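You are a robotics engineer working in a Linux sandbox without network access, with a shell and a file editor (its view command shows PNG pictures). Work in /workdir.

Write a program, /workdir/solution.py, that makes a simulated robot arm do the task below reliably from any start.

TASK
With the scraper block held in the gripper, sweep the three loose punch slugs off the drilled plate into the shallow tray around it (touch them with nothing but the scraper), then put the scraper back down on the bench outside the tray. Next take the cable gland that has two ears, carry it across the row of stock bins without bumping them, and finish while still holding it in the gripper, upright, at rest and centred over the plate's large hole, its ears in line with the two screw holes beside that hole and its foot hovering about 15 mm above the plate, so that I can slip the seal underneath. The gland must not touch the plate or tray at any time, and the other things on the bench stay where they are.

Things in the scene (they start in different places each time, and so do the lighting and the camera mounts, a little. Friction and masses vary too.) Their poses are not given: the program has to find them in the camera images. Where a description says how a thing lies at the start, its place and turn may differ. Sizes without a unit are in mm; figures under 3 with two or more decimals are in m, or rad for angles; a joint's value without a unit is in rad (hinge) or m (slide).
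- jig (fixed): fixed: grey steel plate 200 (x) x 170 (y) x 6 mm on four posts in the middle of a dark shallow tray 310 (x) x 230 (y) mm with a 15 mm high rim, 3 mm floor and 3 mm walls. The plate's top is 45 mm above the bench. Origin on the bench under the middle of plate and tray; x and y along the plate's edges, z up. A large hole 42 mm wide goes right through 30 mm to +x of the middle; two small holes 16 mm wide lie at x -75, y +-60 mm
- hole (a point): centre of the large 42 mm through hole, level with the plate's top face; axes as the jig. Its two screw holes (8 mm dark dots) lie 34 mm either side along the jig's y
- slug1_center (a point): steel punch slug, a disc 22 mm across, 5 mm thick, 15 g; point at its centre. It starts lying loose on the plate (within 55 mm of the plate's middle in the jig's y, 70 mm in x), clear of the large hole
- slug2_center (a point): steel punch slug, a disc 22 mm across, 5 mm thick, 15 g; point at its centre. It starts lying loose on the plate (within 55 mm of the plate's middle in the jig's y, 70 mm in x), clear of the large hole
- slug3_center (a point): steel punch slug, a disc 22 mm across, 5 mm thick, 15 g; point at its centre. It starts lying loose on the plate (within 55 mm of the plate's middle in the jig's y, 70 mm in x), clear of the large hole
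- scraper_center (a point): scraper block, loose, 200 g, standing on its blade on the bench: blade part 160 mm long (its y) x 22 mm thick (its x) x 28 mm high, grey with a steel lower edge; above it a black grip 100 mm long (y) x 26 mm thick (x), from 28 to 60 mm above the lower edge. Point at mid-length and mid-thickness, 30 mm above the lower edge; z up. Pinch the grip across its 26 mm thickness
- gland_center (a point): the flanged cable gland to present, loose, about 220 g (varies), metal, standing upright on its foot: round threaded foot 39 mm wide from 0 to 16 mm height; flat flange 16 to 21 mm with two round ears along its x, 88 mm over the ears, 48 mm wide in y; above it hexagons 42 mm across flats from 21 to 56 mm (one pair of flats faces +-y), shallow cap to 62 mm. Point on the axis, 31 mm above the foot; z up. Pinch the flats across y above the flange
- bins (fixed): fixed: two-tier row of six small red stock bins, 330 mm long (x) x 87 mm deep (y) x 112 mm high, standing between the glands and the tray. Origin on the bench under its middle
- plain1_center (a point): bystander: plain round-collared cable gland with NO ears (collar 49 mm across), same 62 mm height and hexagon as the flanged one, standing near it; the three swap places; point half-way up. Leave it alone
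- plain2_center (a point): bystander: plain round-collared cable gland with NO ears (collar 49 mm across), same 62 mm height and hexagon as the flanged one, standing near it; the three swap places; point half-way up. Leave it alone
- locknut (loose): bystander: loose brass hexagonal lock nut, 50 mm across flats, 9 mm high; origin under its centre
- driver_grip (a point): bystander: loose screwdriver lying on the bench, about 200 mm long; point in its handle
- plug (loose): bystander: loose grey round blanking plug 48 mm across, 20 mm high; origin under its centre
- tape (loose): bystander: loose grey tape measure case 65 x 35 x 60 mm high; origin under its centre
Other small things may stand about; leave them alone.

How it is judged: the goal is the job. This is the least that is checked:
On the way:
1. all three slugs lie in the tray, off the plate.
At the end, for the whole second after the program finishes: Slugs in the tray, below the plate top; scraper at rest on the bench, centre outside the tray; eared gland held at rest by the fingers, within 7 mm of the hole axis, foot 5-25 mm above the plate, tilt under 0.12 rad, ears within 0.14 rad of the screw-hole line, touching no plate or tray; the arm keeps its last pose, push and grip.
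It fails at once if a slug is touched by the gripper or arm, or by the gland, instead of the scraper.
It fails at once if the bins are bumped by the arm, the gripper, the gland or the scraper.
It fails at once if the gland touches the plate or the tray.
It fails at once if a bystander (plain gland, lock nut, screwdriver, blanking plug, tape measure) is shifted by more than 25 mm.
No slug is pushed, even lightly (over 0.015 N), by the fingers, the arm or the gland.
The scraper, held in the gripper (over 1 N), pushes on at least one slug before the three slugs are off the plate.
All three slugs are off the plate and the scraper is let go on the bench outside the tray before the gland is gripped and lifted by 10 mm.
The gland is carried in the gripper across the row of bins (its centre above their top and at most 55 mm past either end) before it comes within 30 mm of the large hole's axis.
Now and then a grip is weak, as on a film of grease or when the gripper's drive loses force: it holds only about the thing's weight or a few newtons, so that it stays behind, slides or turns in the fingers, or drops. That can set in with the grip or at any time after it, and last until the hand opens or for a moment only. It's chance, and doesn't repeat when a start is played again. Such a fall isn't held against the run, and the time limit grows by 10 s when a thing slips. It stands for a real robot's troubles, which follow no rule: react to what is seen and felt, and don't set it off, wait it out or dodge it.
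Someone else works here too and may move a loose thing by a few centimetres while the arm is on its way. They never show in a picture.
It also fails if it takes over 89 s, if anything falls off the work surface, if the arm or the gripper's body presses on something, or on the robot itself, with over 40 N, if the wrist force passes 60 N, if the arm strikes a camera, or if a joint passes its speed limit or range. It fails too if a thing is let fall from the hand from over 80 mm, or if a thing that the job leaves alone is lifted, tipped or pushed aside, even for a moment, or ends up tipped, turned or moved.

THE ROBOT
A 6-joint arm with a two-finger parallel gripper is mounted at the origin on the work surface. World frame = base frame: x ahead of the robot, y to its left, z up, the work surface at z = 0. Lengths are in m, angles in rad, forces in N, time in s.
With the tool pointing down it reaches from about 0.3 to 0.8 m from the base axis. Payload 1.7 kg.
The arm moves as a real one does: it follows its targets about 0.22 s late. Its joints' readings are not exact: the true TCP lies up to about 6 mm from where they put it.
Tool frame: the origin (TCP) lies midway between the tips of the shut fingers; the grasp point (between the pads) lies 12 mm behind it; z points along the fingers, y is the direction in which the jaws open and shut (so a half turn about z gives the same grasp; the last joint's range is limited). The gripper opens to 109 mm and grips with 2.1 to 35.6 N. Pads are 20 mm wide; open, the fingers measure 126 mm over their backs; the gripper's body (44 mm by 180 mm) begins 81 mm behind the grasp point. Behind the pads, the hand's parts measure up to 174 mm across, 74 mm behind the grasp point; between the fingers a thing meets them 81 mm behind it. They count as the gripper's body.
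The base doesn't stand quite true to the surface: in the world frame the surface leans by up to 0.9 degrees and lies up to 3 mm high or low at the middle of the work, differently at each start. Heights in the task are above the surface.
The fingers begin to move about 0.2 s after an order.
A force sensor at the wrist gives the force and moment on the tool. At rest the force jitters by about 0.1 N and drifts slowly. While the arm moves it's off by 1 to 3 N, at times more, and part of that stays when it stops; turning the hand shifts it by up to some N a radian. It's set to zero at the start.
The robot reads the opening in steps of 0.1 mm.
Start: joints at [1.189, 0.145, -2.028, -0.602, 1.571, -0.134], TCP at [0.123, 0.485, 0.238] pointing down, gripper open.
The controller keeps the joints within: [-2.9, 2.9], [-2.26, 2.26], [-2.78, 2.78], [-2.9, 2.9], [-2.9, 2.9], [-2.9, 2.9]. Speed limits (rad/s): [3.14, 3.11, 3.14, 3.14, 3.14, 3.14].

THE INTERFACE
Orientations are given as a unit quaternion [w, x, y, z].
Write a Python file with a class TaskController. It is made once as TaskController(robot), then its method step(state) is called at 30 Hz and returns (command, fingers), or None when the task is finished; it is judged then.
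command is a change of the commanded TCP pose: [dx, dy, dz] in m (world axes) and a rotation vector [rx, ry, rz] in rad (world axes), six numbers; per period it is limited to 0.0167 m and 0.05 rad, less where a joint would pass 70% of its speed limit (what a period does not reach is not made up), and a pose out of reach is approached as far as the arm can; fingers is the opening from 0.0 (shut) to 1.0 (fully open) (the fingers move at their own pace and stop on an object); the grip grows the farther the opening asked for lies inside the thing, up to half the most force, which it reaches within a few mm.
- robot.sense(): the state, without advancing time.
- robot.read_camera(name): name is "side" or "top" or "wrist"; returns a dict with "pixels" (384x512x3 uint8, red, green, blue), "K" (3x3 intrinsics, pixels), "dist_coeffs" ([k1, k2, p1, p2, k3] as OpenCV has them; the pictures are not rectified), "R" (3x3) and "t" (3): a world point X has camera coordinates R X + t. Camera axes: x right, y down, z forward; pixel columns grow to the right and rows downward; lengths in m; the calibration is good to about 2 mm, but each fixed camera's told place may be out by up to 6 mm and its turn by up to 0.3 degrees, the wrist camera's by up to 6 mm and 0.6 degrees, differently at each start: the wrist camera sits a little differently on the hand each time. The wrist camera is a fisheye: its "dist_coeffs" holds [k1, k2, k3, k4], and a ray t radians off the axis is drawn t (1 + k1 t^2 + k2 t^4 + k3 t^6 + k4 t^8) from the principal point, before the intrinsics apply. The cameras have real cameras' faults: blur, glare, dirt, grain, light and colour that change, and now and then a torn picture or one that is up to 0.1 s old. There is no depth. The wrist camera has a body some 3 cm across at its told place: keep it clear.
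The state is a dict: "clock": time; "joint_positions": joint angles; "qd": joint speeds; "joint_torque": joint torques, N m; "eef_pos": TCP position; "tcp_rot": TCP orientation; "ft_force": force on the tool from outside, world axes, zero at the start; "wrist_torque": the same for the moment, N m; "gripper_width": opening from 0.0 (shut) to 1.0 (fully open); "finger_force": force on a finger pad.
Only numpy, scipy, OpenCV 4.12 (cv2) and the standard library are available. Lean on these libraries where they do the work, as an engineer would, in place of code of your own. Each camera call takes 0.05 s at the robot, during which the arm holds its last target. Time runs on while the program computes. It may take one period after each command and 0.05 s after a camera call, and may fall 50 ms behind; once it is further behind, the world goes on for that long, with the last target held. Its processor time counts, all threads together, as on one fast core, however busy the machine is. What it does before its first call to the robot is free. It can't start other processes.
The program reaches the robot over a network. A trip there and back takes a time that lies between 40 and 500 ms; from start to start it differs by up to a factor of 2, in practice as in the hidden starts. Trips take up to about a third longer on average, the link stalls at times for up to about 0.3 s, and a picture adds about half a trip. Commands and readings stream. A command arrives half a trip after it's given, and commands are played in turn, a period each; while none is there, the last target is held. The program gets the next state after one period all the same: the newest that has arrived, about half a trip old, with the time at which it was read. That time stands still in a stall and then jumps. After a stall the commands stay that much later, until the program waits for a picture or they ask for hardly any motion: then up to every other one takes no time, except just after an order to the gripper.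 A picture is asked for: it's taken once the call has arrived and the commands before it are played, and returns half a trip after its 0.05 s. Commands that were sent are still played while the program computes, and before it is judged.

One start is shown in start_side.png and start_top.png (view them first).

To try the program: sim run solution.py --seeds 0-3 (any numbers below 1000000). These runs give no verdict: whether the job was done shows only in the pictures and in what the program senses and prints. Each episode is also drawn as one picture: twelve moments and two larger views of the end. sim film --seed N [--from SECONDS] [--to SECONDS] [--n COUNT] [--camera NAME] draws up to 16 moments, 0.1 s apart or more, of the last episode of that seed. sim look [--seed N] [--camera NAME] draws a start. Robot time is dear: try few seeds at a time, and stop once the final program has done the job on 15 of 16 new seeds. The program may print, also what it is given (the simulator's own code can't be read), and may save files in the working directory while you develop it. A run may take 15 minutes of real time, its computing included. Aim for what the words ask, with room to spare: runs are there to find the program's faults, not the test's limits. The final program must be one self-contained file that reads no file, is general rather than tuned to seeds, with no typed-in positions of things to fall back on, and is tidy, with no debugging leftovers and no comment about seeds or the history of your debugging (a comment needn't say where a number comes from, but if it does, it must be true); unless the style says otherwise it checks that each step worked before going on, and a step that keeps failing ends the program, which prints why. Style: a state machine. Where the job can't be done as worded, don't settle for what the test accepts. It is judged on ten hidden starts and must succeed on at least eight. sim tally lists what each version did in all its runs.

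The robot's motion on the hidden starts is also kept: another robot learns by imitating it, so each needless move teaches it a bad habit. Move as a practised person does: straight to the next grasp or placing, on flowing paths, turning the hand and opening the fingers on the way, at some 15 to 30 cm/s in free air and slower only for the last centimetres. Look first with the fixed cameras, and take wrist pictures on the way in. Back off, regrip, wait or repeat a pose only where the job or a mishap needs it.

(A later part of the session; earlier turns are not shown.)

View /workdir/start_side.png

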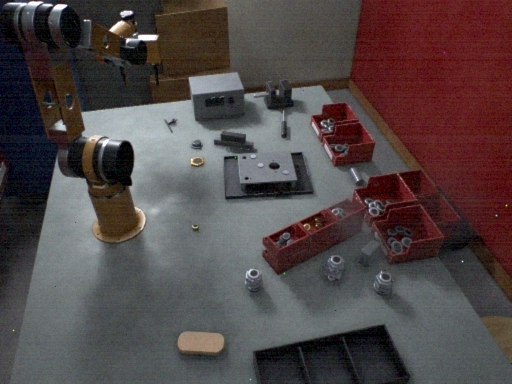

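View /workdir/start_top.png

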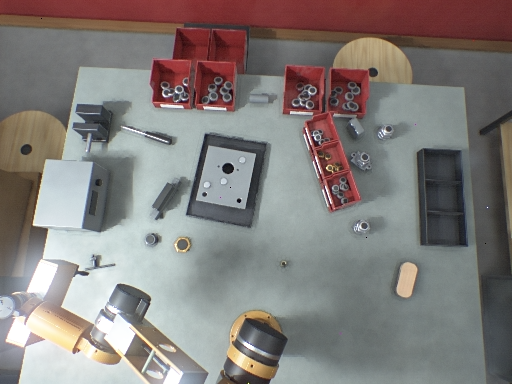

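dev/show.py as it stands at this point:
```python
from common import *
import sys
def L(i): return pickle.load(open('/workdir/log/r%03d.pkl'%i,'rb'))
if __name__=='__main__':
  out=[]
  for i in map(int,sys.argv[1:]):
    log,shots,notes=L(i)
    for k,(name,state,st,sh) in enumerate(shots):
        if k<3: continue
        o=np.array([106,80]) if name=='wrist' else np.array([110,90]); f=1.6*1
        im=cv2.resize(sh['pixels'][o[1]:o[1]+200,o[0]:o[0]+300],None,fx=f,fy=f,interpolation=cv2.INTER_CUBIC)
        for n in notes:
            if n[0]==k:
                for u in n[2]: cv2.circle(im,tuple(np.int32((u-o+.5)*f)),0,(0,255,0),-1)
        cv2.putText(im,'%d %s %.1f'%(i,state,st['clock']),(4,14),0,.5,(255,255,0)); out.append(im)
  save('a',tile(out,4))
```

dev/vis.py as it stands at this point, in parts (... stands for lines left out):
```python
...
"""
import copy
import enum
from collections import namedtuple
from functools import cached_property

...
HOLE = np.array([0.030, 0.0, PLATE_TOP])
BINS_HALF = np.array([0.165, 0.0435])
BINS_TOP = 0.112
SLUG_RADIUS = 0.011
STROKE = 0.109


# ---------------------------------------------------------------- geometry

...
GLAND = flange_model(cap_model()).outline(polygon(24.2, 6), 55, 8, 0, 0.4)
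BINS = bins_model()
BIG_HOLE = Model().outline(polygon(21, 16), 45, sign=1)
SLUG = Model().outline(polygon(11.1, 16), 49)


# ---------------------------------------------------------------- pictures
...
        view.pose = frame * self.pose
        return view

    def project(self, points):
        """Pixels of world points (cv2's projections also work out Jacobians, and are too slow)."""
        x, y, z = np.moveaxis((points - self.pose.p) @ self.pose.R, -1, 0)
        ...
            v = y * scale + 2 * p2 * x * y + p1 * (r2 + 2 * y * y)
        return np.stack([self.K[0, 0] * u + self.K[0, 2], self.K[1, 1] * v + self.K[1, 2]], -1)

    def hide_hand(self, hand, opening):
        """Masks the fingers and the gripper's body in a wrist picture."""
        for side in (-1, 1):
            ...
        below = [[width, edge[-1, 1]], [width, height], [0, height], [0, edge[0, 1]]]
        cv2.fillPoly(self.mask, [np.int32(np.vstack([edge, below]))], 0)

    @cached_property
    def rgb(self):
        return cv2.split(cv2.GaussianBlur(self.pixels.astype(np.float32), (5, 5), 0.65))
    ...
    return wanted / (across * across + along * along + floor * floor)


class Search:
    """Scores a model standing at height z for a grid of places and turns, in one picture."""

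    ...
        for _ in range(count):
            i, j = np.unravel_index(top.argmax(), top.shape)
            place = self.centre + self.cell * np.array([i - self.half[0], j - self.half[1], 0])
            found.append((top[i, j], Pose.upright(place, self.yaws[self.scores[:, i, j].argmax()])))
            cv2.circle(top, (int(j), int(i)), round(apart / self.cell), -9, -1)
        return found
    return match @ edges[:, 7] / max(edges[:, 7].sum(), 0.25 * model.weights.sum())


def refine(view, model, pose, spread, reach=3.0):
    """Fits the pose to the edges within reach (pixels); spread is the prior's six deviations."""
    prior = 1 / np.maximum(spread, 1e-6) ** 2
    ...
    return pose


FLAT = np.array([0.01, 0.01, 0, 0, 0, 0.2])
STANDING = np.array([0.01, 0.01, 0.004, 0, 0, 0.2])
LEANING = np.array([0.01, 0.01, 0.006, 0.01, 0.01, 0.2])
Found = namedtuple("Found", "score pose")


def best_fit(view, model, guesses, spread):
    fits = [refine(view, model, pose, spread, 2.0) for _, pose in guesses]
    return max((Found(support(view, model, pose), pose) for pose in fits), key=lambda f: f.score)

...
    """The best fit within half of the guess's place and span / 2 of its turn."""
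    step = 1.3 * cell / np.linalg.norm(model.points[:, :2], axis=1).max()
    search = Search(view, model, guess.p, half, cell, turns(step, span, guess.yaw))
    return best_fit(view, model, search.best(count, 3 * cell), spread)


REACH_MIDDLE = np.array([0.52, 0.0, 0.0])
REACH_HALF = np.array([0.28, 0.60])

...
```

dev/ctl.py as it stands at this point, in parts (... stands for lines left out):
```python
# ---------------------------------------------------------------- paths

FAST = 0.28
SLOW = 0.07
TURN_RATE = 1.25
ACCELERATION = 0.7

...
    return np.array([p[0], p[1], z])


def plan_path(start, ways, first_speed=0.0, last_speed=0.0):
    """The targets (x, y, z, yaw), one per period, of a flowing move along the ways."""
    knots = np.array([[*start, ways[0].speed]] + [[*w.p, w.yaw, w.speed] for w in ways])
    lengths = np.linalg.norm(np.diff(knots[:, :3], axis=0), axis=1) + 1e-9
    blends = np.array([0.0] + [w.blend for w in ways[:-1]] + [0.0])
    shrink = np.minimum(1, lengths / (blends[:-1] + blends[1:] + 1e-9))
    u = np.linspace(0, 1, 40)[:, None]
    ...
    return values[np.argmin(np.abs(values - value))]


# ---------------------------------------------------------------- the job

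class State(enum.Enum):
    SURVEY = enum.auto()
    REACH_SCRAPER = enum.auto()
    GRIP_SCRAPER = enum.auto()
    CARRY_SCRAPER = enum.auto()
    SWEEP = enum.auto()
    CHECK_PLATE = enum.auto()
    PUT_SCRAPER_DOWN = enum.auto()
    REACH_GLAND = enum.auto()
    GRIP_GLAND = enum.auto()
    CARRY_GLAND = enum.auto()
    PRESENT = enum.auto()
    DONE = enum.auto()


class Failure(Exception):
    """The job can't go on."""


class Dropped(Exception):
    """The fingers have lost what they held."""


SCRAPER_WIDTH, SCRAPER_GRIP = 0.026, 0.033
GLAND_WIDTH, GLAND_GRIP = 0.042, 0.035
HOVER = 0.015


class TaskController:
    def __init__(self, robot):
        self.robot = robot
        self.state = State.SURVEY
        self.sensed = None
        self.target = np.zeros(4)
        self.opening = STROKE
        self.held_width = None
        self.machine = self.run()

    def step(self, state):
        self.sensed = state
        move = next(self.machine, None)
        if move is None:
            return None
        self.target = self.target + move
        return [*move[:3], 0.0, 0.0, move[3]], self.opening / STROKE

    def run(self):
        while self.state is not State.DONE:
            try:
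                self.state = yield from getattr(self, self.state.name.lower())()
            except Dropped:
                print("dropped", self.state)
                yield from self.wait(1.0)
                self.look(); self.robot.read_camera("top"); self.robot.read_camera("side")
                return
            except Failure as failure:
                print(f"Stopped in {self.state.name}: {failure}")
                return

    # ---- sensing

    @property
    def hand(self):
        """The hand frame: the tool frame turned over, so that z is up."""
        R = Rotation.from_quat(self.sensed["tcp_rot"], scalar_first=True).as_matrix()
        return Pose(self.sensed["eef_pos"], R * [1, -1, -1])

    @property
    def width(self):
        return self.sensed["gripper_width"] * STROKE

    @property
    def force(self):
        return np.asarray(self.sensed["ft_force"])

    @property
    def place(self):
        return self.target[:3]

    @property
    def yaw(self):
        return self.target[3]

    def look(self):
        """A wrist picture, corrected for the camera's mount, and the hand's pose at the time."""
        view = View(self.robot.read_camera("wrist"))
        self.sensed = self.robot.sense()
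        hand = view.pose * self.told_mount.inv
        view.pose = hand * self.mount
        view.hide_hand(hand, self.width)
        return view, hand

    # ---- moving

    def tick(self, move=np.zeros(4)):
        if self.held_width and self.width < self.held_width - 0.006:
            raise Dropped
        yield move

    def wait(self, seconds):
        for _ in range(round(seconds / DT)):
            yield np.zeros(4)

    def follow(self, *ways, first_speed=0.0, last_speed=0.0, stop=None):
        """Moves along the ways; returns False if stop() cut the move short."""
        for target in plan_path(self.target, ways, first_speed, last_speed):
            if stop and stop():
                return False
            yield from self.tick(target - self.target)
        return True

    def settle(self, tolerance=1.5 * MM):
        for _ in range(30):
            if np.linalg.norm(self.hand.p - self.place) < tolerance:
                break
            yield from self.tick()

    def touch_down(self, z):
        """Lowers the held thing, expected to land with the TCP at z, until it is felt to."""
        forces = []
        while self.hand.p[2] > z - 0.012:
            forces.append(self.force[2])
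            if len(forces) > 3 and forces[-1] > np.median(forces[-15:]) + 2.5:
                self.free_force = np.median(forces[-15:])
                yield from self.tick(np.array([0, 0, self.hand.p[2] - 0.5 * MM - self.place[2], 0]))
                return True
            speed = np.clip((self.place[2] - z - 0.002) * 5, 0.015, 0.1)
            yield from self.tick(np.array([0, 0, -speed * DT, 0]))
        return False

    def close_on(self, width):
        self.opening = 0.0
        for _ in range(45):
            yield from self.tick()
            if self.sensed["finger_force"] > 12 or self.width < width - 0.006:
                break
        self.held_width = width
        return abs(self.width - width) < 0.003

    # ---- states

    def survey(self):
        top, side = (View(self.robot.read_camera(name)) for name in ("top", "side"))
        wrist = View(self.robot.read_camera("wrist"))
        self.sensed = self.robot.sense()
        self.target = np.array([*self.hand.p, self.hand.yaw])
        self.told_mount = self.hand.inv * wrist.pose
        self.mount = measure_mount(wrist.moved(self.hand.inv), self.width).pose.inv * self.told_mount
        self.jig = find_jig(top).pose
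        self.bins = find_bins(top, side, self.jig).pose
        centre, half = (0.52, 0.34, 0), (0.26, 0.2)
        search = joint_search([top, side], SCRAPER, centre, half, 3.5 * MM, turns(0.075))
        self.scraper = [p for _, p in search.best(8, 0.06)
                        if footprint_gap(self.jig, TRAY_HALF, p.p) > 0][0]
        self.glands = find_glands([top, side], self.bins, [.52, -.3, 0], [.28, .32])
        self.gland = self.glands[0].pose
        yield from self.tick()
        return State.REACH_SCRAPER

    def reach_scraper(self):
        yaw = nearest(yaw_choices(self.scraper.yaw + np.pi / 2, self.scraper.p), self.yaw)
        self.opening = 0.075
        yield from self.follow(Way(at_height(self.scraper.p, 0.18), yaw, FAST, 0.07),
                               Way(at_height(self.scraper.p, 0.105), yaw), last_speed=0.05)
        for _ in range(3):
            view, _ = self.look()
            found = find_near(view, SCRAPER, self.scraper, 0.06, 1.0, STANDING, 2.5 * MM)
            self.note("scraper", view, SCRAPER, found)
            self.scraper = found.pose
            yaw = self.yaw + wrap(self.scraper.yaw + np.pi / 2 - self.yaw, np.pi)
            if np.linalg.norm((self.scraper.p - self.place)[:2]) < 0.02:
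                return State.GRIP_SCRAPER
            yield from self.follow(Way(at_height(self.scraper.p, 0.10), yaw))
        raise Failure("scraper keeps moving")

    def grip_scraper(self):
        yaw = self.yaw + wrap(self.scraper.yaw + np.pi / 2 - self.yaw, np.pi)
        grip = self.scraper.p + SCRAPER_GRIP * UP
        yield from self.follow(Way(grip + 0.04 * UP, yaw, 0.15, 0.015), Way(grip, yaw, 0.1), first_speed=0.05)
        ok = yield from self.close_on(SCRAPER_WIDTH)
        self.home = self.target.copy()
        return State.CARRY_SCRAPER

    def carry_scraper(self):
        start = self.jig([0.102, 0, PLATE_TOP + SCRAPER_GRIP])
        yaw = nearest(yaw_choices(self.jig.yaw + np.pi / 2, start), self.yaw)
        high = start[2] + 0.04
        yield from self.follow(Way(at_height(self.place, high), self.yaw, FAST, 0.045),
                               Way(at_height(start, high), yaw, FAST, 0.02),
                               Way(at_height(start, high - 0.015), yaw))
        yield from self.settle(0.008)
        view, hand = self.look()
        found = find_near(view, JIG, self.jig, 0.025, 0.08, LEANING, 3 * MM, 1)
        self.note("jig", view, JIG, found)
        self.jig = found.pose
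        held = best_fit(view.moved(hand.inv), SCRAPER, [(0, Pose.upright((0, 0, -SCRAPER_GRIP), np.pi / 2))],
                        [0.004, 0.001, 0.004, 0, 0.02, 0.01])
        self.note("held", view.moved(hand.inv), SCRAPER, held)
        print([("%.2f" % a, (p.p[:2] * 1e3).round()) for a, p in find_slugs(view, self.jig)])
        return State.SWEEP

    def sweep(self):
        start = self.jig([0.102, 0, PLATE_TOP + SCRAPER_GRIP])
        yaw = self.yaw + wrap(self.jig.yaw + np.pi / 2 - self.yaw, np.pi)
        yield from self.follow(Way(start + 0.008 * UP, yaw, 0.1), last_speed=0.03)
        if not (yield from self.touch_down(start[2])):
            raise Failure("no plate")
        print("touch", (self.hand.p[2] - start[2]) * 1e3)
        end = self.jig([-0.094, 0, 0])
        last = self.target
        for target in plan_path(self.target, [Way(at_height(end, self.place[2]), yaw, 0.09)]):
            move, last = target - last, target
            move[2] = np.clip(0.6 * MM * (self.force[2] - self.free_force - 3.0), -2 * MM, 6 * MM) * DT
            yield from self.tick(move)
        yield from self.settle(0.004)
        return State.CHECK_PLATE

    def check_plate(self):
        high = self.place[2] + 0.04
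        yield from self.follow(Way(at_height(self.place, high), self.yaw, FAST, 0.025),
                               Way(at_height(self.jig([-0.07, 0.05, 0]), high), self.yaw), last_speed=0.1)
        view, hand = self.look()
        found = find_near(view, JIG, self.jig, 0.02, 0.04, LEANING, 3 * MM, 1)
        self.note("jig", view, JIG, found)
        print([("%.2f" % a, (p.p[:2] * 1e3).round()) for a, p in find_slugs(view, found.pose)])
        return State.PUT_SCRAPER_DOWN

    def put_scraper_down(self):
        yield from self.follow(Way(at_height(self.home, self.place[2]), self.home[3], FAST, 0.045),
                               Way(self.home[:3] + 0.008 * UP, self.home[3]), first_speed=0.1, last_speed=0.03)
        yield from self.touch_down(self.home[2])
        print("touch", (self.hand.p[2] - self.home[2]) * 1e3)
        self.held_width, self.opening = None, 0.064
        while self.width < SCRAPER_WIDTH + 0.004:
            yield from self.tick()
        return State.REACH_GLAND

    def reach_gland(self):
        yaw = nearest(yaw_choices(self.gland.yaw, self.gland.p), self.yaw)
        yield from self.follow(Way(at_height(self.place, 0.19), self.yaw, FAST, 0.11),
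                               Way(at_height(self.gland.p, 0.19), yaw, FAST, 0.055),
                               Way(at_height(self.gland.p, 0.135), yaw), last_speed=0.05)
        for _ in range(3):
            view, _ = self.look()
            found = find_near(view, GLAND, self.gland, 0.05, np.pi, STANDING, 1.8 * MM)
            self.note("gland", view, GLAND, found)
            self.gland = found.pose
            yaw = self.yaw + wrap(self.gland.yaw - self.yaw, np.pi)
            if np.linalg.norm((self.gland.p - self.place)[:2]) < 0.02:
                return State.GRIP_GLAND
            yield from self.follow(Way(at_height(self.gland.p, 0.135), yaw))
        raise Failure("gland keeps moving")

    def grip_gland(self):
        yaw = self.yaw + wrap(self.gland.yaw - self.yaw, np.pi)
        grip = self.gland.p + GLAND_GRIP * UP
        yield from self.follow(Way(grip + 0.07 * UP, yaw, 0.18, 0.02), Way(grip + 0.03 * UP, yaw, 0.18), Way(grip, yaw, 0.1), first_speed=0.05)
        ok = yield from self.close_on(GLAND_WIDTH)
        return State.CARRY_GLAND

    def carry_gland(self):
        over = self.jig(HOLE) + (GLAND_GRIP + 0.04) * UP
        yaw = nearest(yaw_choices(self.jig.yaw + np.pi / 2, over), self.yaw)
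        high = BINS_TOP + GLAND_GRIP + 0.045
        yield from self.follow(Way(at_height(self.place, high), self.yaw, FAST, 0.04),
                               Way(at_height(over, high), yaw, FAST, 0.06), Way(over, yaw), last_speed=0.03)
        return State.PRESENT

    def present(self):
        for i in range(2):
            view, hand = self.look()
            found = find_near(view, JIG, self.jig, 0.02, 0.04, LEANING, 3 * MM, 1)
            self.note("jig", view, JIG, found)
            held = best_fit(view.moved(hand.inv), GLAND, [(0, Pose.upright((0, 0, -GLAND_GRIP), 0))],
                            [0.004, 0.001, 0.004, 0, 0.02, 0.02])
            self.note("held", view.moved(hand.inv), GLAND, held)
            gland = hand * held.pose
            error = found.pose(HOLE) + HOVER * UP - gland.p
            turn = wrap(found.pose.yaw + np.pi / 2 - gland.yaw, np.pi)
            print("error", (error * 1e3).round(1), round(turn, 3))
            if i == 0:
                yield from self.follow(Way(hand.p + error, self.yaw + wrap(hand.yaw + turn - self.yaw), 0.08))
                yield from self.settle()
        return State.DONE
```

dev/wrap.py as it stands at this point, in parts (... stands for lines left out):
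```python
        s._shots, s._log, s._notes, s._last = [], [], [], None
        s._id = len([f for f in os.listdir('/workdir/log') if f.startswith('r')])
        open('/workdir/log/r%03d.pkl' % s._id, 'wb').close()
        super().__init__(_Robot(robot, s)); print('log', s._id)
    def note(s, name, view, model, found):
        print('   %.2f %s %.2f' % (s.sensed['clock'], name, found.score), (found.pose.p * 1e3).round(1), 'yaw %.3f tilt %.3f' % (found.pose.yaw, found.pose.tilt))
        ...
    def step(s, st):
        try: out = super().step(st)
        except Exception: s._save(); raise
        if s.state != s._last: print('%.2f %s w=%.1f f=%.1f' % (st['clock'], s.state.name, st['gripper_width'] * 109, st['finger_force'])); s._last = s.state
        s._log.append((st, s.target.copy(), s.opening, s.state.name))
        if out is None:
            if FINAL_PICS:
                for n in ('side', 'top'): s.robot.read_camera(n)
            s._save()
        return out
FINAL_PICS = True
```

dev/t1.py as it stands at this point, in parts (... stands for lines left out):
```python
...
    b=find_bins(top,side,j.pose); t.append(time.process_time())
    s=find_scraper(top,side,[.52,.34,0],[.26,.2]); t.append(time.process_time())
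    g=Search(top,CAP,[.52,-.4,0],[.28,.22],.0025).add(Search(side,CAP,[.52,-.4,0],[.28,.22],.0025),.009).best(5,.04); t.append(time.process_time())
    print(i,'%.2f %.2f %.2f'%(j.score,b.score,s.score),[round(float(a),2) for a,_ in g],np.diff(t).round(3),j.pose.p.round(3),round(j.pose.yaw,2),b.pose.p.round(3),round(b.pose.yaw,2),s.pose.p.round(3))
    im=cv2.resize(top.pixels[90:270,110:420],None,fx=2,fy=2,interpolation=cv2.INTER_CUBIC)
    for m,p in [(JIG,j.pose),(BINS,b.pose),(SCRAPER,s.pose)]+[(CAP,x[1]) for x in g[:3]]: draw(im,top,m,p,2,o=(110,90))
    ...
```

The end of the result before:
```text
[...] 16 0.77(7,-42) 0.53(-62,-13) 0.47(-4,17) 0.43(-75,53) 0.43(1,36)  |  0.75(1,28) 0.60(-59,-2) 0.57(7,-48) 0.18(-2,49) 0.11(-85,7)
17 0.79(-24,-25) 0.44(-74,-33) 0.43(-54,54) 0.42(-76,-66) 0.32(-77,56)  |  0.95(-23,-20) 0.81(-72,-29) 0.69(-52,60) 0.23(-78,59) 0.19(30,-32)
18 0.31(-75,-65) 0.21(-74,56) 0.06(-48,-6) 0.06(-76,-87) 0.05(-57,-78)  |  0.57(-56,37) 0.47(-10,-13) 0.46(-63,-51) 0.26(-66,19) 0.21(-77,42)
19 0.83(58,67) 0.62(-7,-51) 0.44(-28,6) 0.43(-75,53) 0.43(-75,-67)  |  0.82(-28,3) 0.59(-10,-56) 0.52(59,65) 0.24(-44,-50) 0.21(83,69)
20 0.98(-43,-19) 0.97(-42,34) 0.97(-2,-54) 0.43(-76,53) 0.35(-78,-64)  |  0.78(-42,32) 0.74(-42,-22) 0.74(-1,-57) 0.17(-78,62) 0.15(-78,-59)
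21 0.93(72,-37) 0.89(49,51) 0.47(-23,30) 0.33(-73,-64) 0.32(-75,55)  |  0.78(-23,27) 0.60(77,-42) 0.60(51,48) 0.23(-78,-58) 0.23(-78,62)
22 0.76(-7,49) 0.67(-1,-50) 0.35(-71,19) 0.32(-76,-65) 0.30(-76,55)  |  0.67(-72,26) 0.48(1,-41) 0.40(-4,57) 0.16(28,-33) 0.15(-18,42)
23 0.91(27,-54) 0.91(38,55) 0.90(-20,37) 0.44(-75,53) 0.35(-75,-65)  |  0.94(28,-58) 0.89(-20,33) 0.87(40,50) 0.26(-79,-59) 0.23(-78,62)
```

```bash
cd /workdir/dev; python3 - <<'E'
s=open('vis.py').read()
s=s[:s.index('REACH_MIDDLE = ')]
s=s.replace("from collections import namedtuple","from collections import Counter, deque, namedtuple")
s=s.replace('SLUG = Model().outline(polygon(11.1, 16), 49)\n','')
s=s.replace("SLUG_RADIUS = 0.011\n","GLAND_RADIUS = 0.025\nEAR_REACH = 0.044\n")
a=s.index('    def hide_hand'); b=s.index('    @cached_property')
s=s[:a]+'''    def hide(self, points):
        """Masks the convex thing with these corners."""
        hull = cv2.convexHull(np.int32(self.project(points).round()))
        cv2.fillConvexPoly(self.mask, hull, 0)

    def hide_hand(self, hand, opening):
        """Masks the fingers and the gripper's body in a wrist picture."""
        for side in (-1, 1):
            rungs = [[[x, side * (opening / 2 + y * MM), z * MM] for x in (-0.01, 0.01) for y in ys]
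                     for z, ys in ((2, (0, 10)), (30, (0, 10)), (52, (3, 16)), (85, (3, 20)))]
            for lower, upper in zip(rungs, rungs[1:]):
                self.hide(hand(lower + upper))
        edge = self.project(hand([[0.021, y, 0.09] for y in np.linspace(0.1, -0.1, 9)]))
        height, width = self.mask.shape
        below = [[width, edge[-1, 1]], [width, height], [0, height], [0, edge[0, 1]]]
        cv2.fillPoly(self.mask, [np.int32(np.vstack([edge, below]))], 0)

'''+s[b:]
s=s.replace("found.append((top[i, j], Pose.upright(place, self.yaws[self.scores[:, i, j].argmax()])))","yaw = self.yaws[self.scores[:, i, j].argmax()]\n            found.append(Found(top[i, j], Pose.upright(place, yaw)))")
s=s.replace('Found = namedtuple("Found", "score pose")\n','').replace('class Search:','Found = namedtuple("Found", "score pose")\n\n\nclass Search:')
s=s.replace("fits = [refine(view, model, pose, spread, 2.0) for _, pose in guesses]","fits = [refine(view, model, pose, spread) for pose in guesses]").replace("spread, reach=3.0","spread, reach=2.0")
s=s.replace("search.best(count, 3 * cell), spread)","[f.pose for f in search.best(count, 3 * cell)], spread)")
s=s.replace("FLAT = np.array","# Priors for refine: on the bench at a known height, at a height to be measured, and leaning too.\nFLAT = np.array")
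s+='''def joint_search(views, model, centre, half, cell, yaws):
    search = Search(views[0], model, centre, half, cell, yaws)
    for view in views[1:]:
        search.add(Search(view, model, centre, half, cell, yaws), 8 * MM)
    return search


# ---------------------------------------------------------------- finding the things

def reach_between(y0, y1):
    """Centre and half size of the bench within the arm's reach between two values of y."""
    return (0.52, (y0 + y1) / 2, 0.0), (0.28, abs(y1 - y0) / 2)


def footprint_gap(pose, half, points):
    """Distance in plan from points to a rectangle round pose; 0 inside it."""
    return np.linalg.norm(np.maximum(np.abs(pose.inv(points)[..., :2]) - half, 0), axis=-1)


def find_jig(top):
    """Tries the whole jig, at every turn, on each dark spot the size of its large hole."""
    guesses = []
    for _, hole in Search(top, BIG_HOLE, *reach_between(-REACH, REACH), 4 * MM).best(4):
        poses = [Pose.upright(hole.p - HOLE[0] * heading(a), a) for a in turns(0.06, 2 * np.pi)]
        guesses.append(max(poses, key=lambda pose: support(top, JIG, pose)))
        found = best_fit(top, JIG, guesses, FLAT)
        if found.score > 0.8:
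            break
    return found


def find_bins(views, jig):
    """The row stands alongside the tray, to its right or to its left."""
    fits = [joint_search(views, BINS, jig.p - 0.29 * heading(way + np.pi / 2), 0.24, 6 * MM,
                         turns(0.05, 1.5, way)).best()[0] for way in (0.0, np.pi)]
    return best_fit(views[0], BINS, [max(fits, key=lambda f: f.score).pose], FLAT)


def find_scrapers(views, jig, area):
    """Things like the scraper that stand outside the tray, the likeliest first."""
    search = joint_search(views, SCRAPER, *area, 3.5 * MM, turns(0.075))
    return [f for f in search.best(10, 0.07)
            if footprint_gap(jig, TRAY_HALF, f.pose.p) > 0 and np.linalg.norm(f.pose.p) < 0.8][:3]


def find_glands(views, bins, area):
    """Things with a gland's cap, the likeliest eared gland first."""
    glands, yaws = [], turns(0.1)
    red = views[0].channel("red")[0]
    for _, cap in Search(views[0], CAP, *area, 2 * MM).best(30, 0.035):
        around = views[0].project(cap(np.c_[polygon(0.028, 12), np.full(12, 0.03)]))
        if np.median(sample(red, around[None])) > np.median(red[::4, ::4]) + 0.06:
            continue  # stock in a red bin
        scores, flange = [], bins.inv(cap([[0, 0, 0.021]]))
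        for view in views:
            if view is views[0] or not BINS.hits(flange, bins.inv(view.pose.p) - flange)[0]:
                score, place = Search(view, CAP, cap.p, 18 * MM, 1.2 * MM).best()[0]
                ears = Search(view, FLANGE, place.p, 1.5 * MM, 1.5 * MM, yaws)
                scores.append(0.4 * score + ears.scores.max((1, 2)))
        scores = np.mean(scores, 0)
        glands.append(Found(scores.max(), Pose.upright(cap.p, yaws[scores.argmax()])))
        if len(glands) == 6:
            break
    return sorted(glands, key=lambda f: -f.score)[:4]


def slug_score(view, jig):
    """How much the most slug-like spot on the plate looks like one, up to 1."""
    x, y = np.mgrid[-105:106, -90:91]
    pixels = view.project(jig(np.dstack([x, y, np.full_like(x, 48)]) * MM))
    plain = (np.abs(x) < 95) & (np.abs(y) < 80)
    plain &= cv2.erode(sample(view.mask, pixels), np.ones((5, 5))) > 0.99
    for cx, cy, radius in ((30, 0, 27), (-75, 60, 13), (30, 34, 8)):
        plain &= np.hypot(x - cx, np.abs(y) - cy) > radius
    if not plain.any():
        return 0.0
    gx, gy = np.gradient(cv2.GaussianBlur(sample(view.channel("grey")[0], pixels), (0, 0), 1.3))
    size = np.hypot(gx, gy)
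    weight = plain / (size ** 2 + max(3 * np.median(size[plain]), 0.004) ** 2)
    a, b = np.mgrid[-14:15, -14:15]
    ring, angle = np.exp(-0.5 * ((np.hypot(a, b) - 11) / 1.2) ** 2), 2 * np.arctan2(b, a)
    radial = (cv2.filter2D((gx * gx - gy * gy) * weight, -1, ring * np.cos(angle))
              + cv2.filter2D(2 * gx * gy * weight, -1, ring * np.sin(angle)))
    return radial.max() / ring.sum()


def find_pads(view, opening):
    """Where the pads seem to be in a wrist picture that is given in the hand frame."""
    pads = pads_model(opening)
    shifts = np.arange(-8, 8.1, 2) * MM
    guess = max((Pose((x, y, 0)) for x in shifts for y in shifts),
                key=lambda pose: support(view, pads, pose))
    return best_fit(view, pads, [guess], [0.005, 0.005, 0.005, 0, 0, 0.005])


def find_held_gland(view, gripped):
    """The gland in the hand frame, from its pose when gripped; it may have slid or swung."""
    spread = [0.004, 0.001, 0.004, 0, 0.02, 0.02]
    found = best_fit(view, GLAND, [Pose((0, 0, -z * MM)) * gripped for z in (0, 5)], spread)
    if found.score > 0.7:
        return found
    swings = [Rotation.from_rotvec([0, a, 0]).as_matrix() for a in (-0.15, 0, 0.15)]
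    guesses = [Pose((0, 0, -z * MM), R) * gripped for z in (0, 8, 15) for R in swings]
    return best_fit(view, GLAND, [found.pose] + guesses, spread)
'''
s=s.replace("STROKE = 0.109\n","STROKE = 0.109\nREACH = 0.6  # to either side, over the bench ahead of the base\n")
open('vis.py','w').write(s)

s=open('ctl.py').read()
s=s[:s.index('# ---------------------------------------------------------------- the job')]
s=s.replace("SLOW = 0.07\n","")
s=s.replace('''def plan_path''','''def plan_distance(a, b):
    return np.linalg.norm(np.subtract(a, b)[..., :2], axis=-1)


def plan_path''')
s=s.replace("blends = np.array([0.0] + [w.blend for w in ways[:-1]] + [0.0])","blends = np.array([0.0] + [max(w.blend, 0.0) for w in ways[:-1]] + [0.0])")
s+='''# ---------------------------------------------------------------- the job

class State(enum.Enum):
    SURVEY = enum.auto()
    REACH = enum.auto()
    LOOK = enum.auto()
    DESCEND = enum.auto()
    GRIP = enum.auto()
    CARRY_SCRAPER = enum.auto()
    LAND_BLADE = enum.auto()
    SWEEP = enum.auto()
    CHECK_PLATE = enum.auto()
    PUT_BACK = enum.auto()
    CARRY_GLAND = enum.auto()
    PRESENT = enum.auto()
    REGRIP = enum.auto()
    FIND_DROPPED = enum.auto()
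    DONE = enum.auto()


class Failure(Exception):
    """The job can't go on."""


class Mishap(Exception):
    """Breaks off the running state for the one that puts things right."""

    def __init__(self, why, remedy):
        super().__init__(why)
        self.remedy = remedy


# width: across the faces pinched; opening: of the fingers on the way in; grip: height of the
# TCP above the part's underside; across: yaw of the hand in the part's frame; sure: the least
# support for a fit in a close wrist picture.
Part = namedtuple("Part", "name model top width opening grip across sure")
SCRAPER_PART = Part("scraper", SCRAPER, 0.060, 0.026, 0.058, 0.029, np.pi / 2, 0.3)
GLAND_PART = Part("gland", GLAND, 0.062, 0.042, 0.059, 0.033, 0.0, 0.55)

LOOK_HEIGHT = 0.028  # of the fingertips above a part
CRUISE_HEIGHT = BINS_TOP + 0.068  # of the empty hand
SWEEP_FROM, SWEEP_TO = 0.100, -0.091  # the blade's middle, along the jig's x
SWEEP_PRESS = 3.0
FIRM_GRIP = 15.0  # a sound grip reads about 17.8 N
HOVER = 0.015


class TaskController:
    def __init__(self, robot):
        self.robot = robot
        self.state = State.SURVEY
        self.machine = self.run()
        self.tries = Counter()
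        self.sensed = None
        self.forces = deque(maxlen=20)
        self.target = np.zeros(4)  # commanded x, y, z and yaw of the hand
        self.opening = STROKE
        self.told_mount = self.mount = None  # the wrist camera in the hand frame
        self.jig = self.bins = None
        self.glands = []
        self.part = SCRAPER_PART  # the part being worked with,
        self.places = []  # where it may stand, the likeliest first,
        self.rest = None  # the target at which it last stood, gripped,
        self.home = None  # and the one at which it stood on the bench
        self.gripped = None  # its pose in the hand frame; None with the hand empty
        self.weak_ticks = 0
        self.free_force = 0.0  # the vertical force read just before the last touch
        self.swept = False

    def step(self, state):
        self.sensed = state
        self.forces.append(state["ft_force"])
        move = next(self.machine, None)
        if move is None:
            return None
        self.target = self.target + move
        return [*move[:3], 0.0, 0.0, move[3]], self.opening / STROKE

    def run(self):
        """Runs the states in turn, each by the method of its name."""
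        try:
            while self.state is not State.DONE:
                try:
                    self.state = yield from getattr(self, self.state.name.lower())()
                except Mishap as mishap:
                    self.retry(str(mishap), 5)
                    self.state = mishap.remedy
            print("Done: the gland is held over the hole.")
        except Failure as failure:
            print(f"Stopped in {self.state.name}: {failure}.")

    def retry(self, why, limit=3):
        """Notes a step that did not work, and gives up when it keeps failing."""
        self.tries[why] += 1
        if self.tries[why] > limit:
            raise Failure(f"{why}, {self.tries[why]} times")
        print(f"{self.state.name}: {why}.")

    # ---- sensing

    place = property(lambda self: self.target[:3])
    yaw = property(lambda self: self.target[3])
    width = property(lambda self: self.sensed["gripper_width"] * STROKE)
    firm = property(lambda self: self.sensed["finger_force"] > FIRM_GRIP)

    @property
    def hand(self):
        """The hand frame: the tool frame turned over, so that z is up."""
        R = Rotation.from_quat(self.sensed["tcp_rot"], scalar_first=True).as_matrix()
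        return Pose(self.sensed["eef_pos"], R * [1, -1, -1])

    @property
    def push(self):
        """The force on the tool less its recent level, since the sensor's zero wanders."""
        return self.forces[-1] - np.median(self.forces, axis=0)

    def picture(self):
        """A wrist picture, corrected for the camera's mount, and the hand's pose at the time."""
        view = View(self.robot.read_camera("wrist"))
        self.sensed = self.robot.sense()
        hand = view.pose * self.told_mount.inv
        view.pose = hand * self.mount
        view.hide_hand(hand, self.width)
        return view, hand

    def see_jig(self, view, hand):
        """The jig in a wrist picture, past the part in the hand; None if it isn't clear."""
        view = view.masked()
        view.hide((hand * self.gripped)(self.part.model.points * [1.1, 1.1, 1]))
        found = find_near(view, JIG, self.jig, 0.024, 0.06, LEANING, 3 * MM, 1)
        return (found.pose if found.score > 0.5 else None), view

    # ---- moving

    def tick(self, move=(0.0, 0.0, 0.0, 0.0)):
        """One period, after checking on the part in the hand."""
        if self.gripped is not None:
            self.watch_grip()
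        yield np.array(move)

    def watch_grip(self):
        name = self.part.name
        self.weak_ticks = 0 if self.firm else self.weak_ticks + 1
        if self.width < self.part.width - 0.006:
            raise Mishap(f"the {name} slipped out", State.FIND_DROPPED)
        if self.state in (State.CARRY_SCRAPER, State.CARRY_GLAND, State.PUT_BACK) and self.weak_ticks:
            if np.linalg.norm(self.hand.p - self.rest[:3]) < 0.005 and self.place[2] > self.rest[2]:
                raise Mishap(f"the grip on the {name} is weak", State.REGRIP)
        if self.state in (State.CARRY_GLAND, State.PRESENT) and self.weak_ticks > 12:
            raise Mishap("the grip on the gland stays weak", State.PUT_BACK)

    def follow(self, *ways, first_speed=0.0, last_speed=0.0, limit=np.inf):
        """Moves along the ways; stops and returns False if pushed up by more than limit."""
        for target in plan_path(self.target, ways, first_speed, last_speed):
            if self.push[2] > limit:
                yield from self.halt()
                return False
            yield from self.tick(target - self.target)
        return True

    def halt(self):
        """Takes the target, which runs ahead of the arm, back to where the arm is."""
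        stay = self.hand.p
        while np.linalg.norm(stay - self.place) > 1e-6:
            back = stay - self.place
            yield np.append(back * min(1, 0.014 / np.linalg.norm(back)), 0)

    def settle(self, tolerance):
        for _ in range(25):
            if np.linalg.norm(self.hand.p - self.place) < tolerance:
                break
            yield from self.tick()

    def touch_down(self, lowest):
        """Lowers the held part slowly until it is felt to land; False if not by TCP height lowest."""
        while self.hand.p[2] > lowest and self.place[2] > lowest - 0.015:
            if self.push[2] > (4.0 if self.firm else 2.0):
                self.free_force = np.median(self.forces, axis=0)[2]
                yield from self.tick((0, 0, max(0, self.hand.p[2] - self.place[2]), 0))
                return True
            yield from self.tick((0, 0, -0.016 * DT, 0))
        return False

    def let_go(self):
        self.gripped, self.opening = None, self.part.opening
        for _ in range(45):
            if self.width > self.part.width + 0.003:
                return
            yield from self.tick()
        raise Failure("the fingers don't open")

    # ---- planning

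    def grasp_yaw(self):
        """The hand's yaw for the part: for the gland, the flats with room for the fingers."""
        pose = self.places[0]
        if self.part is SCRAPER_PART:
            return nearest(yaw_choices(pose.yaw + self.part.across, pose.p), self.yaw)

        def cost(yaw):
            hand = Pose.upright(pose.p, yaw)
            fingers = hand(np.c_[rectangle(0.01, self.part.opening / 2 + 0.02), np.zeros(4)])
            room = [footprint_gap(self.bins, BINS_HALF, fingers).min()]
            room += [footprint_gap(hand, (0.01, self.part.opening / 2 + 0.01), other.p) - GLAND_RADIUS
                     for other in self.glands if plan_distance(other.p, pose.p) > 0.055]
            final = nearest(self.present_yaws(pose.yaw - yaw), yaw)
            other_flats = abs(wrap(yaw - pose.yaw, np.pi)) > 0.5
            return (1e3 * max(0, 0.013 - min(room)) + 3 * other_flats
                    + abs(yaw - self.yaw) + 0.5 * abs(final - yaw))

        return min(yaw_choices(pose.yaw, pose.p, np.pi / 3), key=cost)

    def present_yaws(self, ears):
        """The hand's yaws that line up the screw holes with ears at this yaw in the hand."""
        return yaw_choices(self.jig.yaw + np.pi / 2 - ears, self.jig(HOLE))

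    def crossing(self, start, end):
        """The place, if any, to go by so that the way from start to end leads across the bins."""
        a, b = self.bins.inv(start), self.bins.inv(end)
        inside = BINS_HALF[0] - 0.015
        if a[1] * np.sign(b[1]) > -BINS_HALF[1] / 2:
            return self.bins([np.clip(a[0], -inside, inside), -1.3 * np.sign(b[1]) * BINS_HALF[1], 0])
        x = a[0] + (b[0] - a[0]) * a[1] / (a[1] - b[1])
        return self.bins([np.sign(x) * inside, 0, 0]) if abs(x) > inside else None

    @property
    def grip_height(self):
        return -self.gripped.p[2]

    # ---- states

    def survey(self):
        """Finds everything with the fixed cameras, and measures the wrist camera's mount."""
        views = [View(self.robot.read_camera(name)) for name in ("top", "side")]
        wrist = View(self.robot.read_camera("wrist"))
        self.sensed = self.robot.sense()
        self.target = np.append(self.hand.p, self.hand.yaw)
        wrist = wrist.moved(self.hand.inv)
        pads, jig = find_pads(wrist, self.width), find_jig(views[0])
        bins = find_bins(views, jig.pose)
        middle = jig.pose.p[1]
        away = np.sign(middle - bins.pose.p[1])
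        scrapers = find_scrapers(views, jig.pose, reach_between(middle + away * 0.08, away * REACH))
        glands = find_glands(views, bins.pose, reach_between(middle - away * 0.08, -away * REACH))
        seen = {"finger pads": pads.score > 0.5, "jig": jig.score > 0.7, "bins": bins.score > 0.4,
                "scraper": scrapers, "glands": glands}
        if not all(seen.values()):
            self.retry("can't see the " + ", ".join(name for name in seen if not seen[name]))
            yield from self.tick()
            return State.SURVEY
        self.told_mount, self.mount = wrist.pose, pads.pose.inv * wrist.pose
        self.jig, self.bins = jig.pose, bins.pose
        self.places = [f.pose for f in scrapers]
        self.glands = [f.pose for f in glands]
        return State.REACH

    def reach(self):
        """Takes the open hand to just above the part."""
        self.opening = self.part.opening
        pose, yaw = self.places[0], self.grasp_yaw()
        look = pose.p + (self.part.top + LOOK_HEIGHT) * UP
        if plan_distance(look, self.place) < 0.03 and abs(yaw - self.yaw) < 0.4:
            high = max(look[2], self.place[2])
            ways = [Way(at_height(self.place, high), self.yaw, FAST, 0.015),
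                    Way(at_height(look, (high + look[2]) / 2), yaw, FAST, 0.02)]
        else:
            high = max(CRUISE_HEIGHT, look[2] + 0.04)
            low = 0.08 if footprint_gap(self.bins, BINS_HALF, self.place) > 0.2 else BINS_TOP + 0.015
            ways = [Way(at_height(self.place, high), self.yaw, FAST, high - low)] * (self.place[2] < high)
            ways += [Way(at_height(look, high), yaw, FAST, 0.055),
                     Way(look + 0.025 * UP, yaw, FAST)]
        yield from self.follow(*ways, Way(look, yaw, 0.11), last_speed=0.05)
        return State.LOOK

    def look(self):
        """Finds the part exactly, wherever it has been moved to."""
        part, guess = self.part, self.places[0]
        for again in (False, True):
            view, _ = self.picture()
            found = find_near(view, part.model, guess, 0.04, np.pi if again else 1.0, STANDING, count=3)
            # A height far from the expected one may come of an old picture, taken higher up.
            if found.score > part.sure and (again or abs(found.pose.p[2] - guess.p[2]) < 0.009):
                break
            yield from self.tick()
        else:
            self.retry(f"no {part.name} where it was expected", 5)
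            self.places = self.places[1:] + self.places[:1]
            return State.REACH
        self.places[0] = found.pose
        if plan_distance(found.pose.p, self.place) > 0.04 or abs(self.grasp_yaw() - self.yaw) > 0.5:
            self.retry(f"the {part.name} has been moved")
            return State.REACH
        return State.DESCEND

    def descend(self):
        part, pose, yaw = self.part, self.places[0], self.grasp_yaw()
        if (yield from self.follow(Way(pose.p + (part.top + 0.014) * UP, yaw, 0.12, 0.008),
                                   Way(pose.p + part.grip * UP, yaw, 0.1), first_speed=0.05, limit=8)):
            return State.GRIP
        self.retry(f"the fingers met something on the way down to the {part.name}")
        return State.REACH

    def grip(self):
        part, self.opening = self.part, 0.0
        for _ in range(45):
            yield from self.tick()
            if self.firm and self.width < part.width + 0.002 or self.width < part.width - 0.006:
                break
        if abs(self.width - part.width) > 0.002:
            self.retry(f"the fingers did not close squarely on the {part.name}")
            yield from self.let_go()
            return State.REACH
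        self.rest = np.append(self.hand.p, self.yaw)
        if footprint_gap(self.jig, TRAY_HALF, self.place) > 0:
            self.home = self.rest
        turn = np.round((self.places[0].yaw - self.yaw) / (np.pi / 6)) * np.pi / 6
        self.gripped = Pose.upright((0, 0, -part.grip), turn)
        self.weak_ticks = 0
        if part is GLAND_PART:
            return State.CARRY_GLAND
        return State.PUT_BACK if self.swept else State.CARRY_SCRAPER

    def carry_scraper(self):
        """Takes the blade to just above the plate's far edge."""
        edge = self.jig([SWEEP_FROM, 0, PLATE_TOP + self.grip_height])
        yaw = nearest(yaw_choices(self.jig.yaw + np.pi / 2, edge), self.yaw)
        high = edge[2] + 0.05
        blend = min(0.045, high - self.place[2] - 0.02)
        yield from self.follow(Way(at_height(self.place, high), self.yaw, FAST, blend),
                               Way(at_height(edge, high), yaw, FAST, 0.025),
                               Way(edge + 0.02 * UP, yaw, 0.1), last_speed=0.03, limit=10)
        return State.LAND_BLADE

    def land_blade(self):
        jig, _ = self.see_jig(*self.picture())
        if jig is None:
            self.retry("can't see the plate")
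            yield from self.tick()
            return State.LAND_BLADE
        # What the fixed cameras had wrong about the jig, they had wrong about the rest too.
        shift = Pose(jig.p - self.jig.p)
        self.jig, self.bins = jig, shift * self.bins
        self.glands = [shift * gland for gland in self.glands]
        edge = jig([SWEEP_FROM, 0, PLATE_TOP + self.grip_height])
        yaw = self.yaw + wrap(jig.yaw + np.pi / 2 - self.yaw, np.pi)
        free = yield from self.follow(Way(edge + 0.012 * UP, yaw, 0.08, 0.005),
                                      Way(edge + 0.003 * UP, yaw, 0.05),
                                      first_speed=0.03, last_speed=0.016, limit=6)
        self.free_force = np.median(self.forces, axis=0)[2]
        if free and not (yield from self.touch_down(edge[2] - 0.012)):
            self.retry("the blade did not meet the plate")
            return State.CARRY_SCRAPER
        return State.SWEEP

    def sweep(self):
        """Draws the blade along the plate, pressing lightly; backs off if a slug jams in a hole."""
        end = at_height(self.jig([SWEEP_TO, 0, PLATE_TOP]), self.place[2])
        backwards, last = heading(self.jig.yaw), self.target
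        for target in plan_path(self.target, [Way(end, self.yaw, 0.1)]):
            if self.push @ backwards > 12:
                self.retry("the blade jammed")
                yield from self.halt()
                yield from self.follow(Way(self.place + 0.012 * backwards, self.yaw, 0.06))
                return State.SWEEP
            move, last = target - last, target
            excess = self.forces[-1][2] - self.free_force - SWEEP_PRESS
            move[2] = np.clip(0.8 * excess, -3, 6) * MM * DT
            yield from self.tick(move)
        yield from self.settle(0.012)
        return State.CHECK_PLATE

    def check_plate(self):
        jig, view = self.see_jig(*self.picture())
        self.rest = at_height(self.place, self.hand.p[2])
        self.rest = np.append(self.rest, self.yaw)
        yield from self.tick()
        if jig is None:
            self.retry("can't see the plate")
            return State.CHECK_PLATE
        self.swept = slug_score(view, jig) < 0.33
        if not self.swept:
            self.retry("a slug is still on the plate")
        return State.PUT_BACK if self.swept else State.CARRY_SCRAPER

    def put_back(self):
        """Stands the part where it was taken from: the scraper for good, the gland to regrip it."""
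        home, yaw = self.home[:3], self.home[3]
        if self.part is SCRAPER_PART:
            high, blend = PLATE_TOP + self.grip_height + 0.045, 0.04
        else:
            high, blend = BINS_TOP + self.grip_height + 0.045, 0.03
        ways = []
        if plan_distance(self.place, home) > 0.005:
            ways = [Way(at_height(self.place, high), self.yaw, FAST, min(blend, high - self.place[2] - 0.01)),
                    Way(at_height(home, high), yaw, FAST, blend)]
        slid = 0.0 if self.part is SCRAPER_PART else 0.015
        free = yield from self.follow(*ways, Way(home + (0.012 + slid) * UP, yaw),
                                      Way(home + slid * UP, yaw, 0.05), last_speed=0.016, limit=10)
        if free and not (yield from self.touch_down(home[2] - 0.02)):
            raise Failure(f"the {self.part.name} did not meet the bench")
        if self.hand.p[2] > home[2] + 0.035:
            self.retry(f"the {self.part.name} met something on its way back")
            return State.PUT_BACK
        yield from self.let_go()
        if self.part is SCRAPER_PART:
            self.part, self.places = GLAND_PART, list(self.glands)
        return State.REACH

    def carry_gland(self):
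        """Lifts the gland straight up, takes it across the bins and brings it in over the hole."""
        over = self.jig(HOLE) + (self.grip_height + 0.04) * UP
        yaw = nearest(self.present_yaws(self.gripped.yaw), self.yaw)
        high = BINS_TOP + self.grip_height + 0.045
        ways = [Way(at_height(self.place, high), self.yaw, FAST, 0.04)]
        via = self.crossing(self.place, over)
        if via is not None:
            share = plan_distance(via, self.place) / plan_distance(over, self.place)
            ways.append(Way(at_height(via, high), self.yaw + min(share, 0.5) * (yaw - self.yaw), FAST, 0.04))
        line = np.linspace([*ways[-1].p, ways[-1].yaw], [*at_height(over, high), yaw], 50)
        near = footprint_gap(self.bins, BINS_HALF, line[:, :3]) < EAR_REACH + 0.04
        past = line[np.flatnonzero(near)[-1] if near.any() else -1]
        ways += [Way(past[:3], past[3], FAST, 0.04), Way(over + 0.012 * UP, yaw, FAST, 0.012)]
        yield from self.follow(*ways, Way(over, yaw, 0.1), last_speed=0.04)
        return State.PRESENT

    def present(self):
        """Sees gland and hole in one picture and closes the gap, until none is left."""
        view, hand = self.picture()
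        held = find_held_gland(view.moved(hand.inv), self.gripped)
        jig, _ = self.see_jig(view, hand)
        if jig is None or held.score < 0.45:
            self.retry("can't see both the gland and the hole")
            yield from self.tick()
            return State.PRESENT
        if held.pose.tilt > 0.075 or -held.pose.p[2] > self.part.grip + 0.014:
            raise Mishap("the gland has shifted in the fingers", State.PUT_BACK)
        gland = hand * held.pose
        goal = hand.p + jig(HOLE) + HOVER * UP - gland.p
        turn = wrap(jig.yaw + np.pi / 2 - gland.yaw, np.pi)
        if plan_distance(goal, self.place) < 2 * MM and abs(goal[2] - self.place[2]) < 3 * MM and abs(turn) < 0.04:
            if self.firm and np.abs(self.sensed["qd"]).max() < 0.015:
                return State.DONE
            yield from self.tick()
        else:
            self.tries["aim"] += 1
            yield from self.follow(Way(goal, self.yaw + wrap(hand.yaw + turn - self.yaw), 0.08), first_speed=0.03)
        if self.tries["aim"] > 8:
            raise Failure("the gland won't stay over the hole")
        yield from self.settle(1.2 * MM)
        return State.PRESENT

    def regrip(self):
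        """Opens the hand round the part, which has not left its place, for a fresh grip."""
        self.gripped, self.opening = None, self.part.opening
        self.places[0] = Pose.upright(self.rest[:3] - self.part.grip * UP, self.rest[3] + self.turn)
        yield from self.follow(Way(self.rest[:3], self.rest[3], 0.2), first_speed=0.2)
        yield from self.let_go()
        yield from self.settle(3 * MM)
        return State.GRIP

    def find_dropped(self):
        """Looks for the part under the place where the hand lost it."""
        part, lost = self.part, self.hand * self.gripped
        self.gripped, self.opening = None, 0.08
        if plan_distance(lost.p, self.rest) < 0.01:
            floor = self.rest[2] - part.grip
        else:
            floor = self.jig.p[2] + PLATE_TOP * (footprint_gap(self.jig, PLATE_HALF, lost.p) == 0)
        above = at_height(lost.p, max(self.place[2], floor + part.top + 0.05))
        yield from self.follow(Way(above, self.yaw + wrap(self.hand.yaw - self.yaw)))
        yield from self.settle(0.01)
        for _ in range(3):
            view, _ = self.picture()
            guess = Pose.upright(at_height(lost.p, floor), lost.yaw)
            found = find_near(view, part.model, guess, 0.09, np.pi, STANDING, 2.5 * MM, 3)
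            if found.score > part.sure:
                self.places = [found.pose]
                return State.REACH
            yield from self.tick()
        raise Failure(f"the {part.name} fell and is not standing where it could be gripped")
'''
s=s.replace('''        self.gripped, self.opening = None, self.part.opening
        self.places[0] = Pose.upright(self.rest[:3] - self.part.grip * UP, self.rest[3] + self.turn)
''','''        self.places[0] = Pose.upright(self.rest[:3], self.rest[3]) * self.gripped
        self.gripped, self.opening = None, self.part.opening
''').replace('''        self.rest = at_height(self.place, self.hand.p[2])
        self.rest = np.append(self.rest, self.yaw)
''','''        self.rest = np.append(at_height(self.place, self.hand.p[2]), self.yaw)
''').replace("* (self.place[2] < high)","* int(self.place[2] < high)")
open('ctl.py','w').write(s)
s=open('vis.py').read()
s=s.replace('''    def project(self''','''    def masked(self):
        """A copy whose mask can be added to."""
        view = copy.copy(self)
        view.mask, view.channels = self.mask.copy(), {}
        return view

    def project(self''')
open('vis.py','w').write(s)
s=open('wrap.py').read()
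s=s.replace("FINAL_PICS = True","""FINAL_PICS = False
_bf = best_fit
def best_fit(view, model, guesses, spread):
    f = _bf(view, model, guesses, spread)
    name = {id(JIG): 'jig', id(SCRAPER): 'scraper', id(GLAND): 'gland'}.get(id(model))
    if name and _me[0].state.name != 'SURVEY': _me[0].note('held' if f.pose.p[0] < .1 else name, view, model, f)
    return f
_ss = slug_score
def slug_score(view, jig):
    r = _ss(view, jig); print('   slug %.2f' % r); return r
_me = []
""").replace("print('log', s._id)","print('log', s._id); _me[:] = [s]").replace("if FINAL_PICS:","if FINAL_PICS or s.state.name != 'DONE':")
s=s.replace("print('%.2f %s w=%.1f f=%.1f' % (st['clock'], s.state.name, st['gripper_width'] * 109, st['finger_force']))","print('%.2f %s z=%.1f' % (st['clock'], s.state.name, st['eef_pos'][2] * 1e3))")
open('wrap.py','w').write(s)
E
cat > t8.py <<'E'
from t1 import *
from show import L
import glob
np.set_printoptions(precision=2,suppress=True,linewidth=200)
for i in range(24):
    d=load(i); views=[View(d['top']),View(d['side'])]; t=time.process_time()
    jig=find_jig(views[0]); bins=find_bins(views,jig.pose); m=jig.pose.p[1]
    s=find_scrapers(views,jig.pose,reach_between(m+.08,REACH)); g=find_glands(views,bins.pose,reach_between(m-.08,-REACH))
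    print(i,'%.2f %.2f %.2f'%(time.process_time()-t,jig.score,bins.score),np.array([f.score for f in s]),s[0].pose.p[:2],np.array([f.score for f in g]),g[0].pose.p[:2])
E
python3 t8.py
```

```text
0 0.37 0.98 0.63 [0.95 0.62 0.49] [0.6  0.37] [0.78 0.59 0.55 0.36] [ 0.56 -0.42]
1 0.34 0.96 0.89 [0.85 0.63 0.63] [0.46 0.41] [0.83 0.45 0.45 0.35] [ 0.4  -0.35]
2 0.34 0.95 0.85 [0.77 0.65 0.57] [0.34 0.3 ] [0.73 0.49 0.47 0.4 ] [ 0.33 -0.34]
3 0.34 0.98 0.63 [0.87 0.62 0.53] [0.53 0.27] [0.69 0.47 0.45 0.37] [ 0.5  -0.45]
4 0.35 0.98 0.60 [0.88 0.59 0.58] [0.42 0.43] [0.84 0.5  0.47 0.46] [ 0.55 -0.41]
5 0.34 0.99 0.92 [0.93 0.67 0.51] [0.6  0.35] [0.69 0.55 0.43 0.37] [ 0.55 -0.38]
6 0.34 0.95 0.81 [0.95 0.6  0.4 ] [0.51 0.3 ] [0.72 0.4  0.36 0.32] [ 0.51 -0.39]
7 0.34 0.98 0.91 [0.94 0.58 0.55] [0.6  0.29] [0.59 0.49 0.48 0.36] [ 0.58 -0.35]
8 0.33 0.98 0.70 [0.83 0.55 0.5 ] [0.35 0.41] [0.92 0.5  0.49 0.47] [ 0.49 -0.42]
9 0.33 0.95 0.59 [0.82 0.55 0.49] [0.49 0.34] [0.78 0.47 0.47 0.35] [ 0.43 -0.32]
10 0.34 0.98 0.84 [0.87 0.51 0.51] [0.44 0.31] [0.77 0.5  0.39 0.36] [ 0.39 -0.29]
11 0.35 0.98 0.81 [0.94 0.58 0.51] [0.44 0.42] [0.88 0.49 0.43 0.4 ] [ 0.5  -0.46]
12 0.33 0.97 0.90 [1.11 0.55 0.53] [0.55 0.42] [0.75 0.49 0.48 0.38] [ 0.41 -0.41]
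13 0.35 0.93 0.84 [0.65 0.65 0.55] [0.45 0.41] [0.89 0.44 0.44 0.33] [ 0.42 -0.38]
14 0.35 0.96 0.67 [0.76 0.57 0.55] [0.35 0.31] [0.57 0.52 0.45 0.34] [ 0.62 -0.3 ]
15 0.33 0.95 0.82 [0.97 0.67 0.63] [0.53 0.43] [0.86 0.5  0.48 0.35] [ 0.4  -0.42]
16 0.34 0.96 0.82 [0.85 0.59 0.55] [0.46 0.39] [0.75 0.53 0.48 0.45] [ 0.4 -0.3]
17 0.35 0.99 0.79 [0.96 0.64 0.51] [0.37 0.31] [0.59 0.46 0.4  0.32] [ 0.38 -0.31]
18 0.34 0.97 0.87 [0.8  0.65 0.6 ] [0.56 0.42] [0.95 0.61 0.52 0.36] [ 0.48 -0.34]
19 0.33 0.98 0.80 [1.06 0.7  0.7 ] [0.37 0.41] [0.77 0.51 0.47 0.42] [ 0.61 -0.34]
20 0.33 0.96 0.66 [0.78 0.58 0.56] [0.43 0.33] [0.76 0.49 0.45 0.35] [ 0.48 -0.44]
21 0.32 0.98 0.73 [0.91 0.52 0.51] [0.53 0.27] [0.52 0.43 0.36 0.36] [ 0.41 -0.34]
22 0.32 0.98 0.89 [0.88 0.66 0.54] [0.47 0.34] [0.84 0.42 0.37 0.28] [ 0.39 -0.34]
23 0.34 0.98 0.88 [1.   0.61 0.61] [0.4  0.43] [0.77 0.53 0.47 0.33] [ 0.35 -0.26]
```

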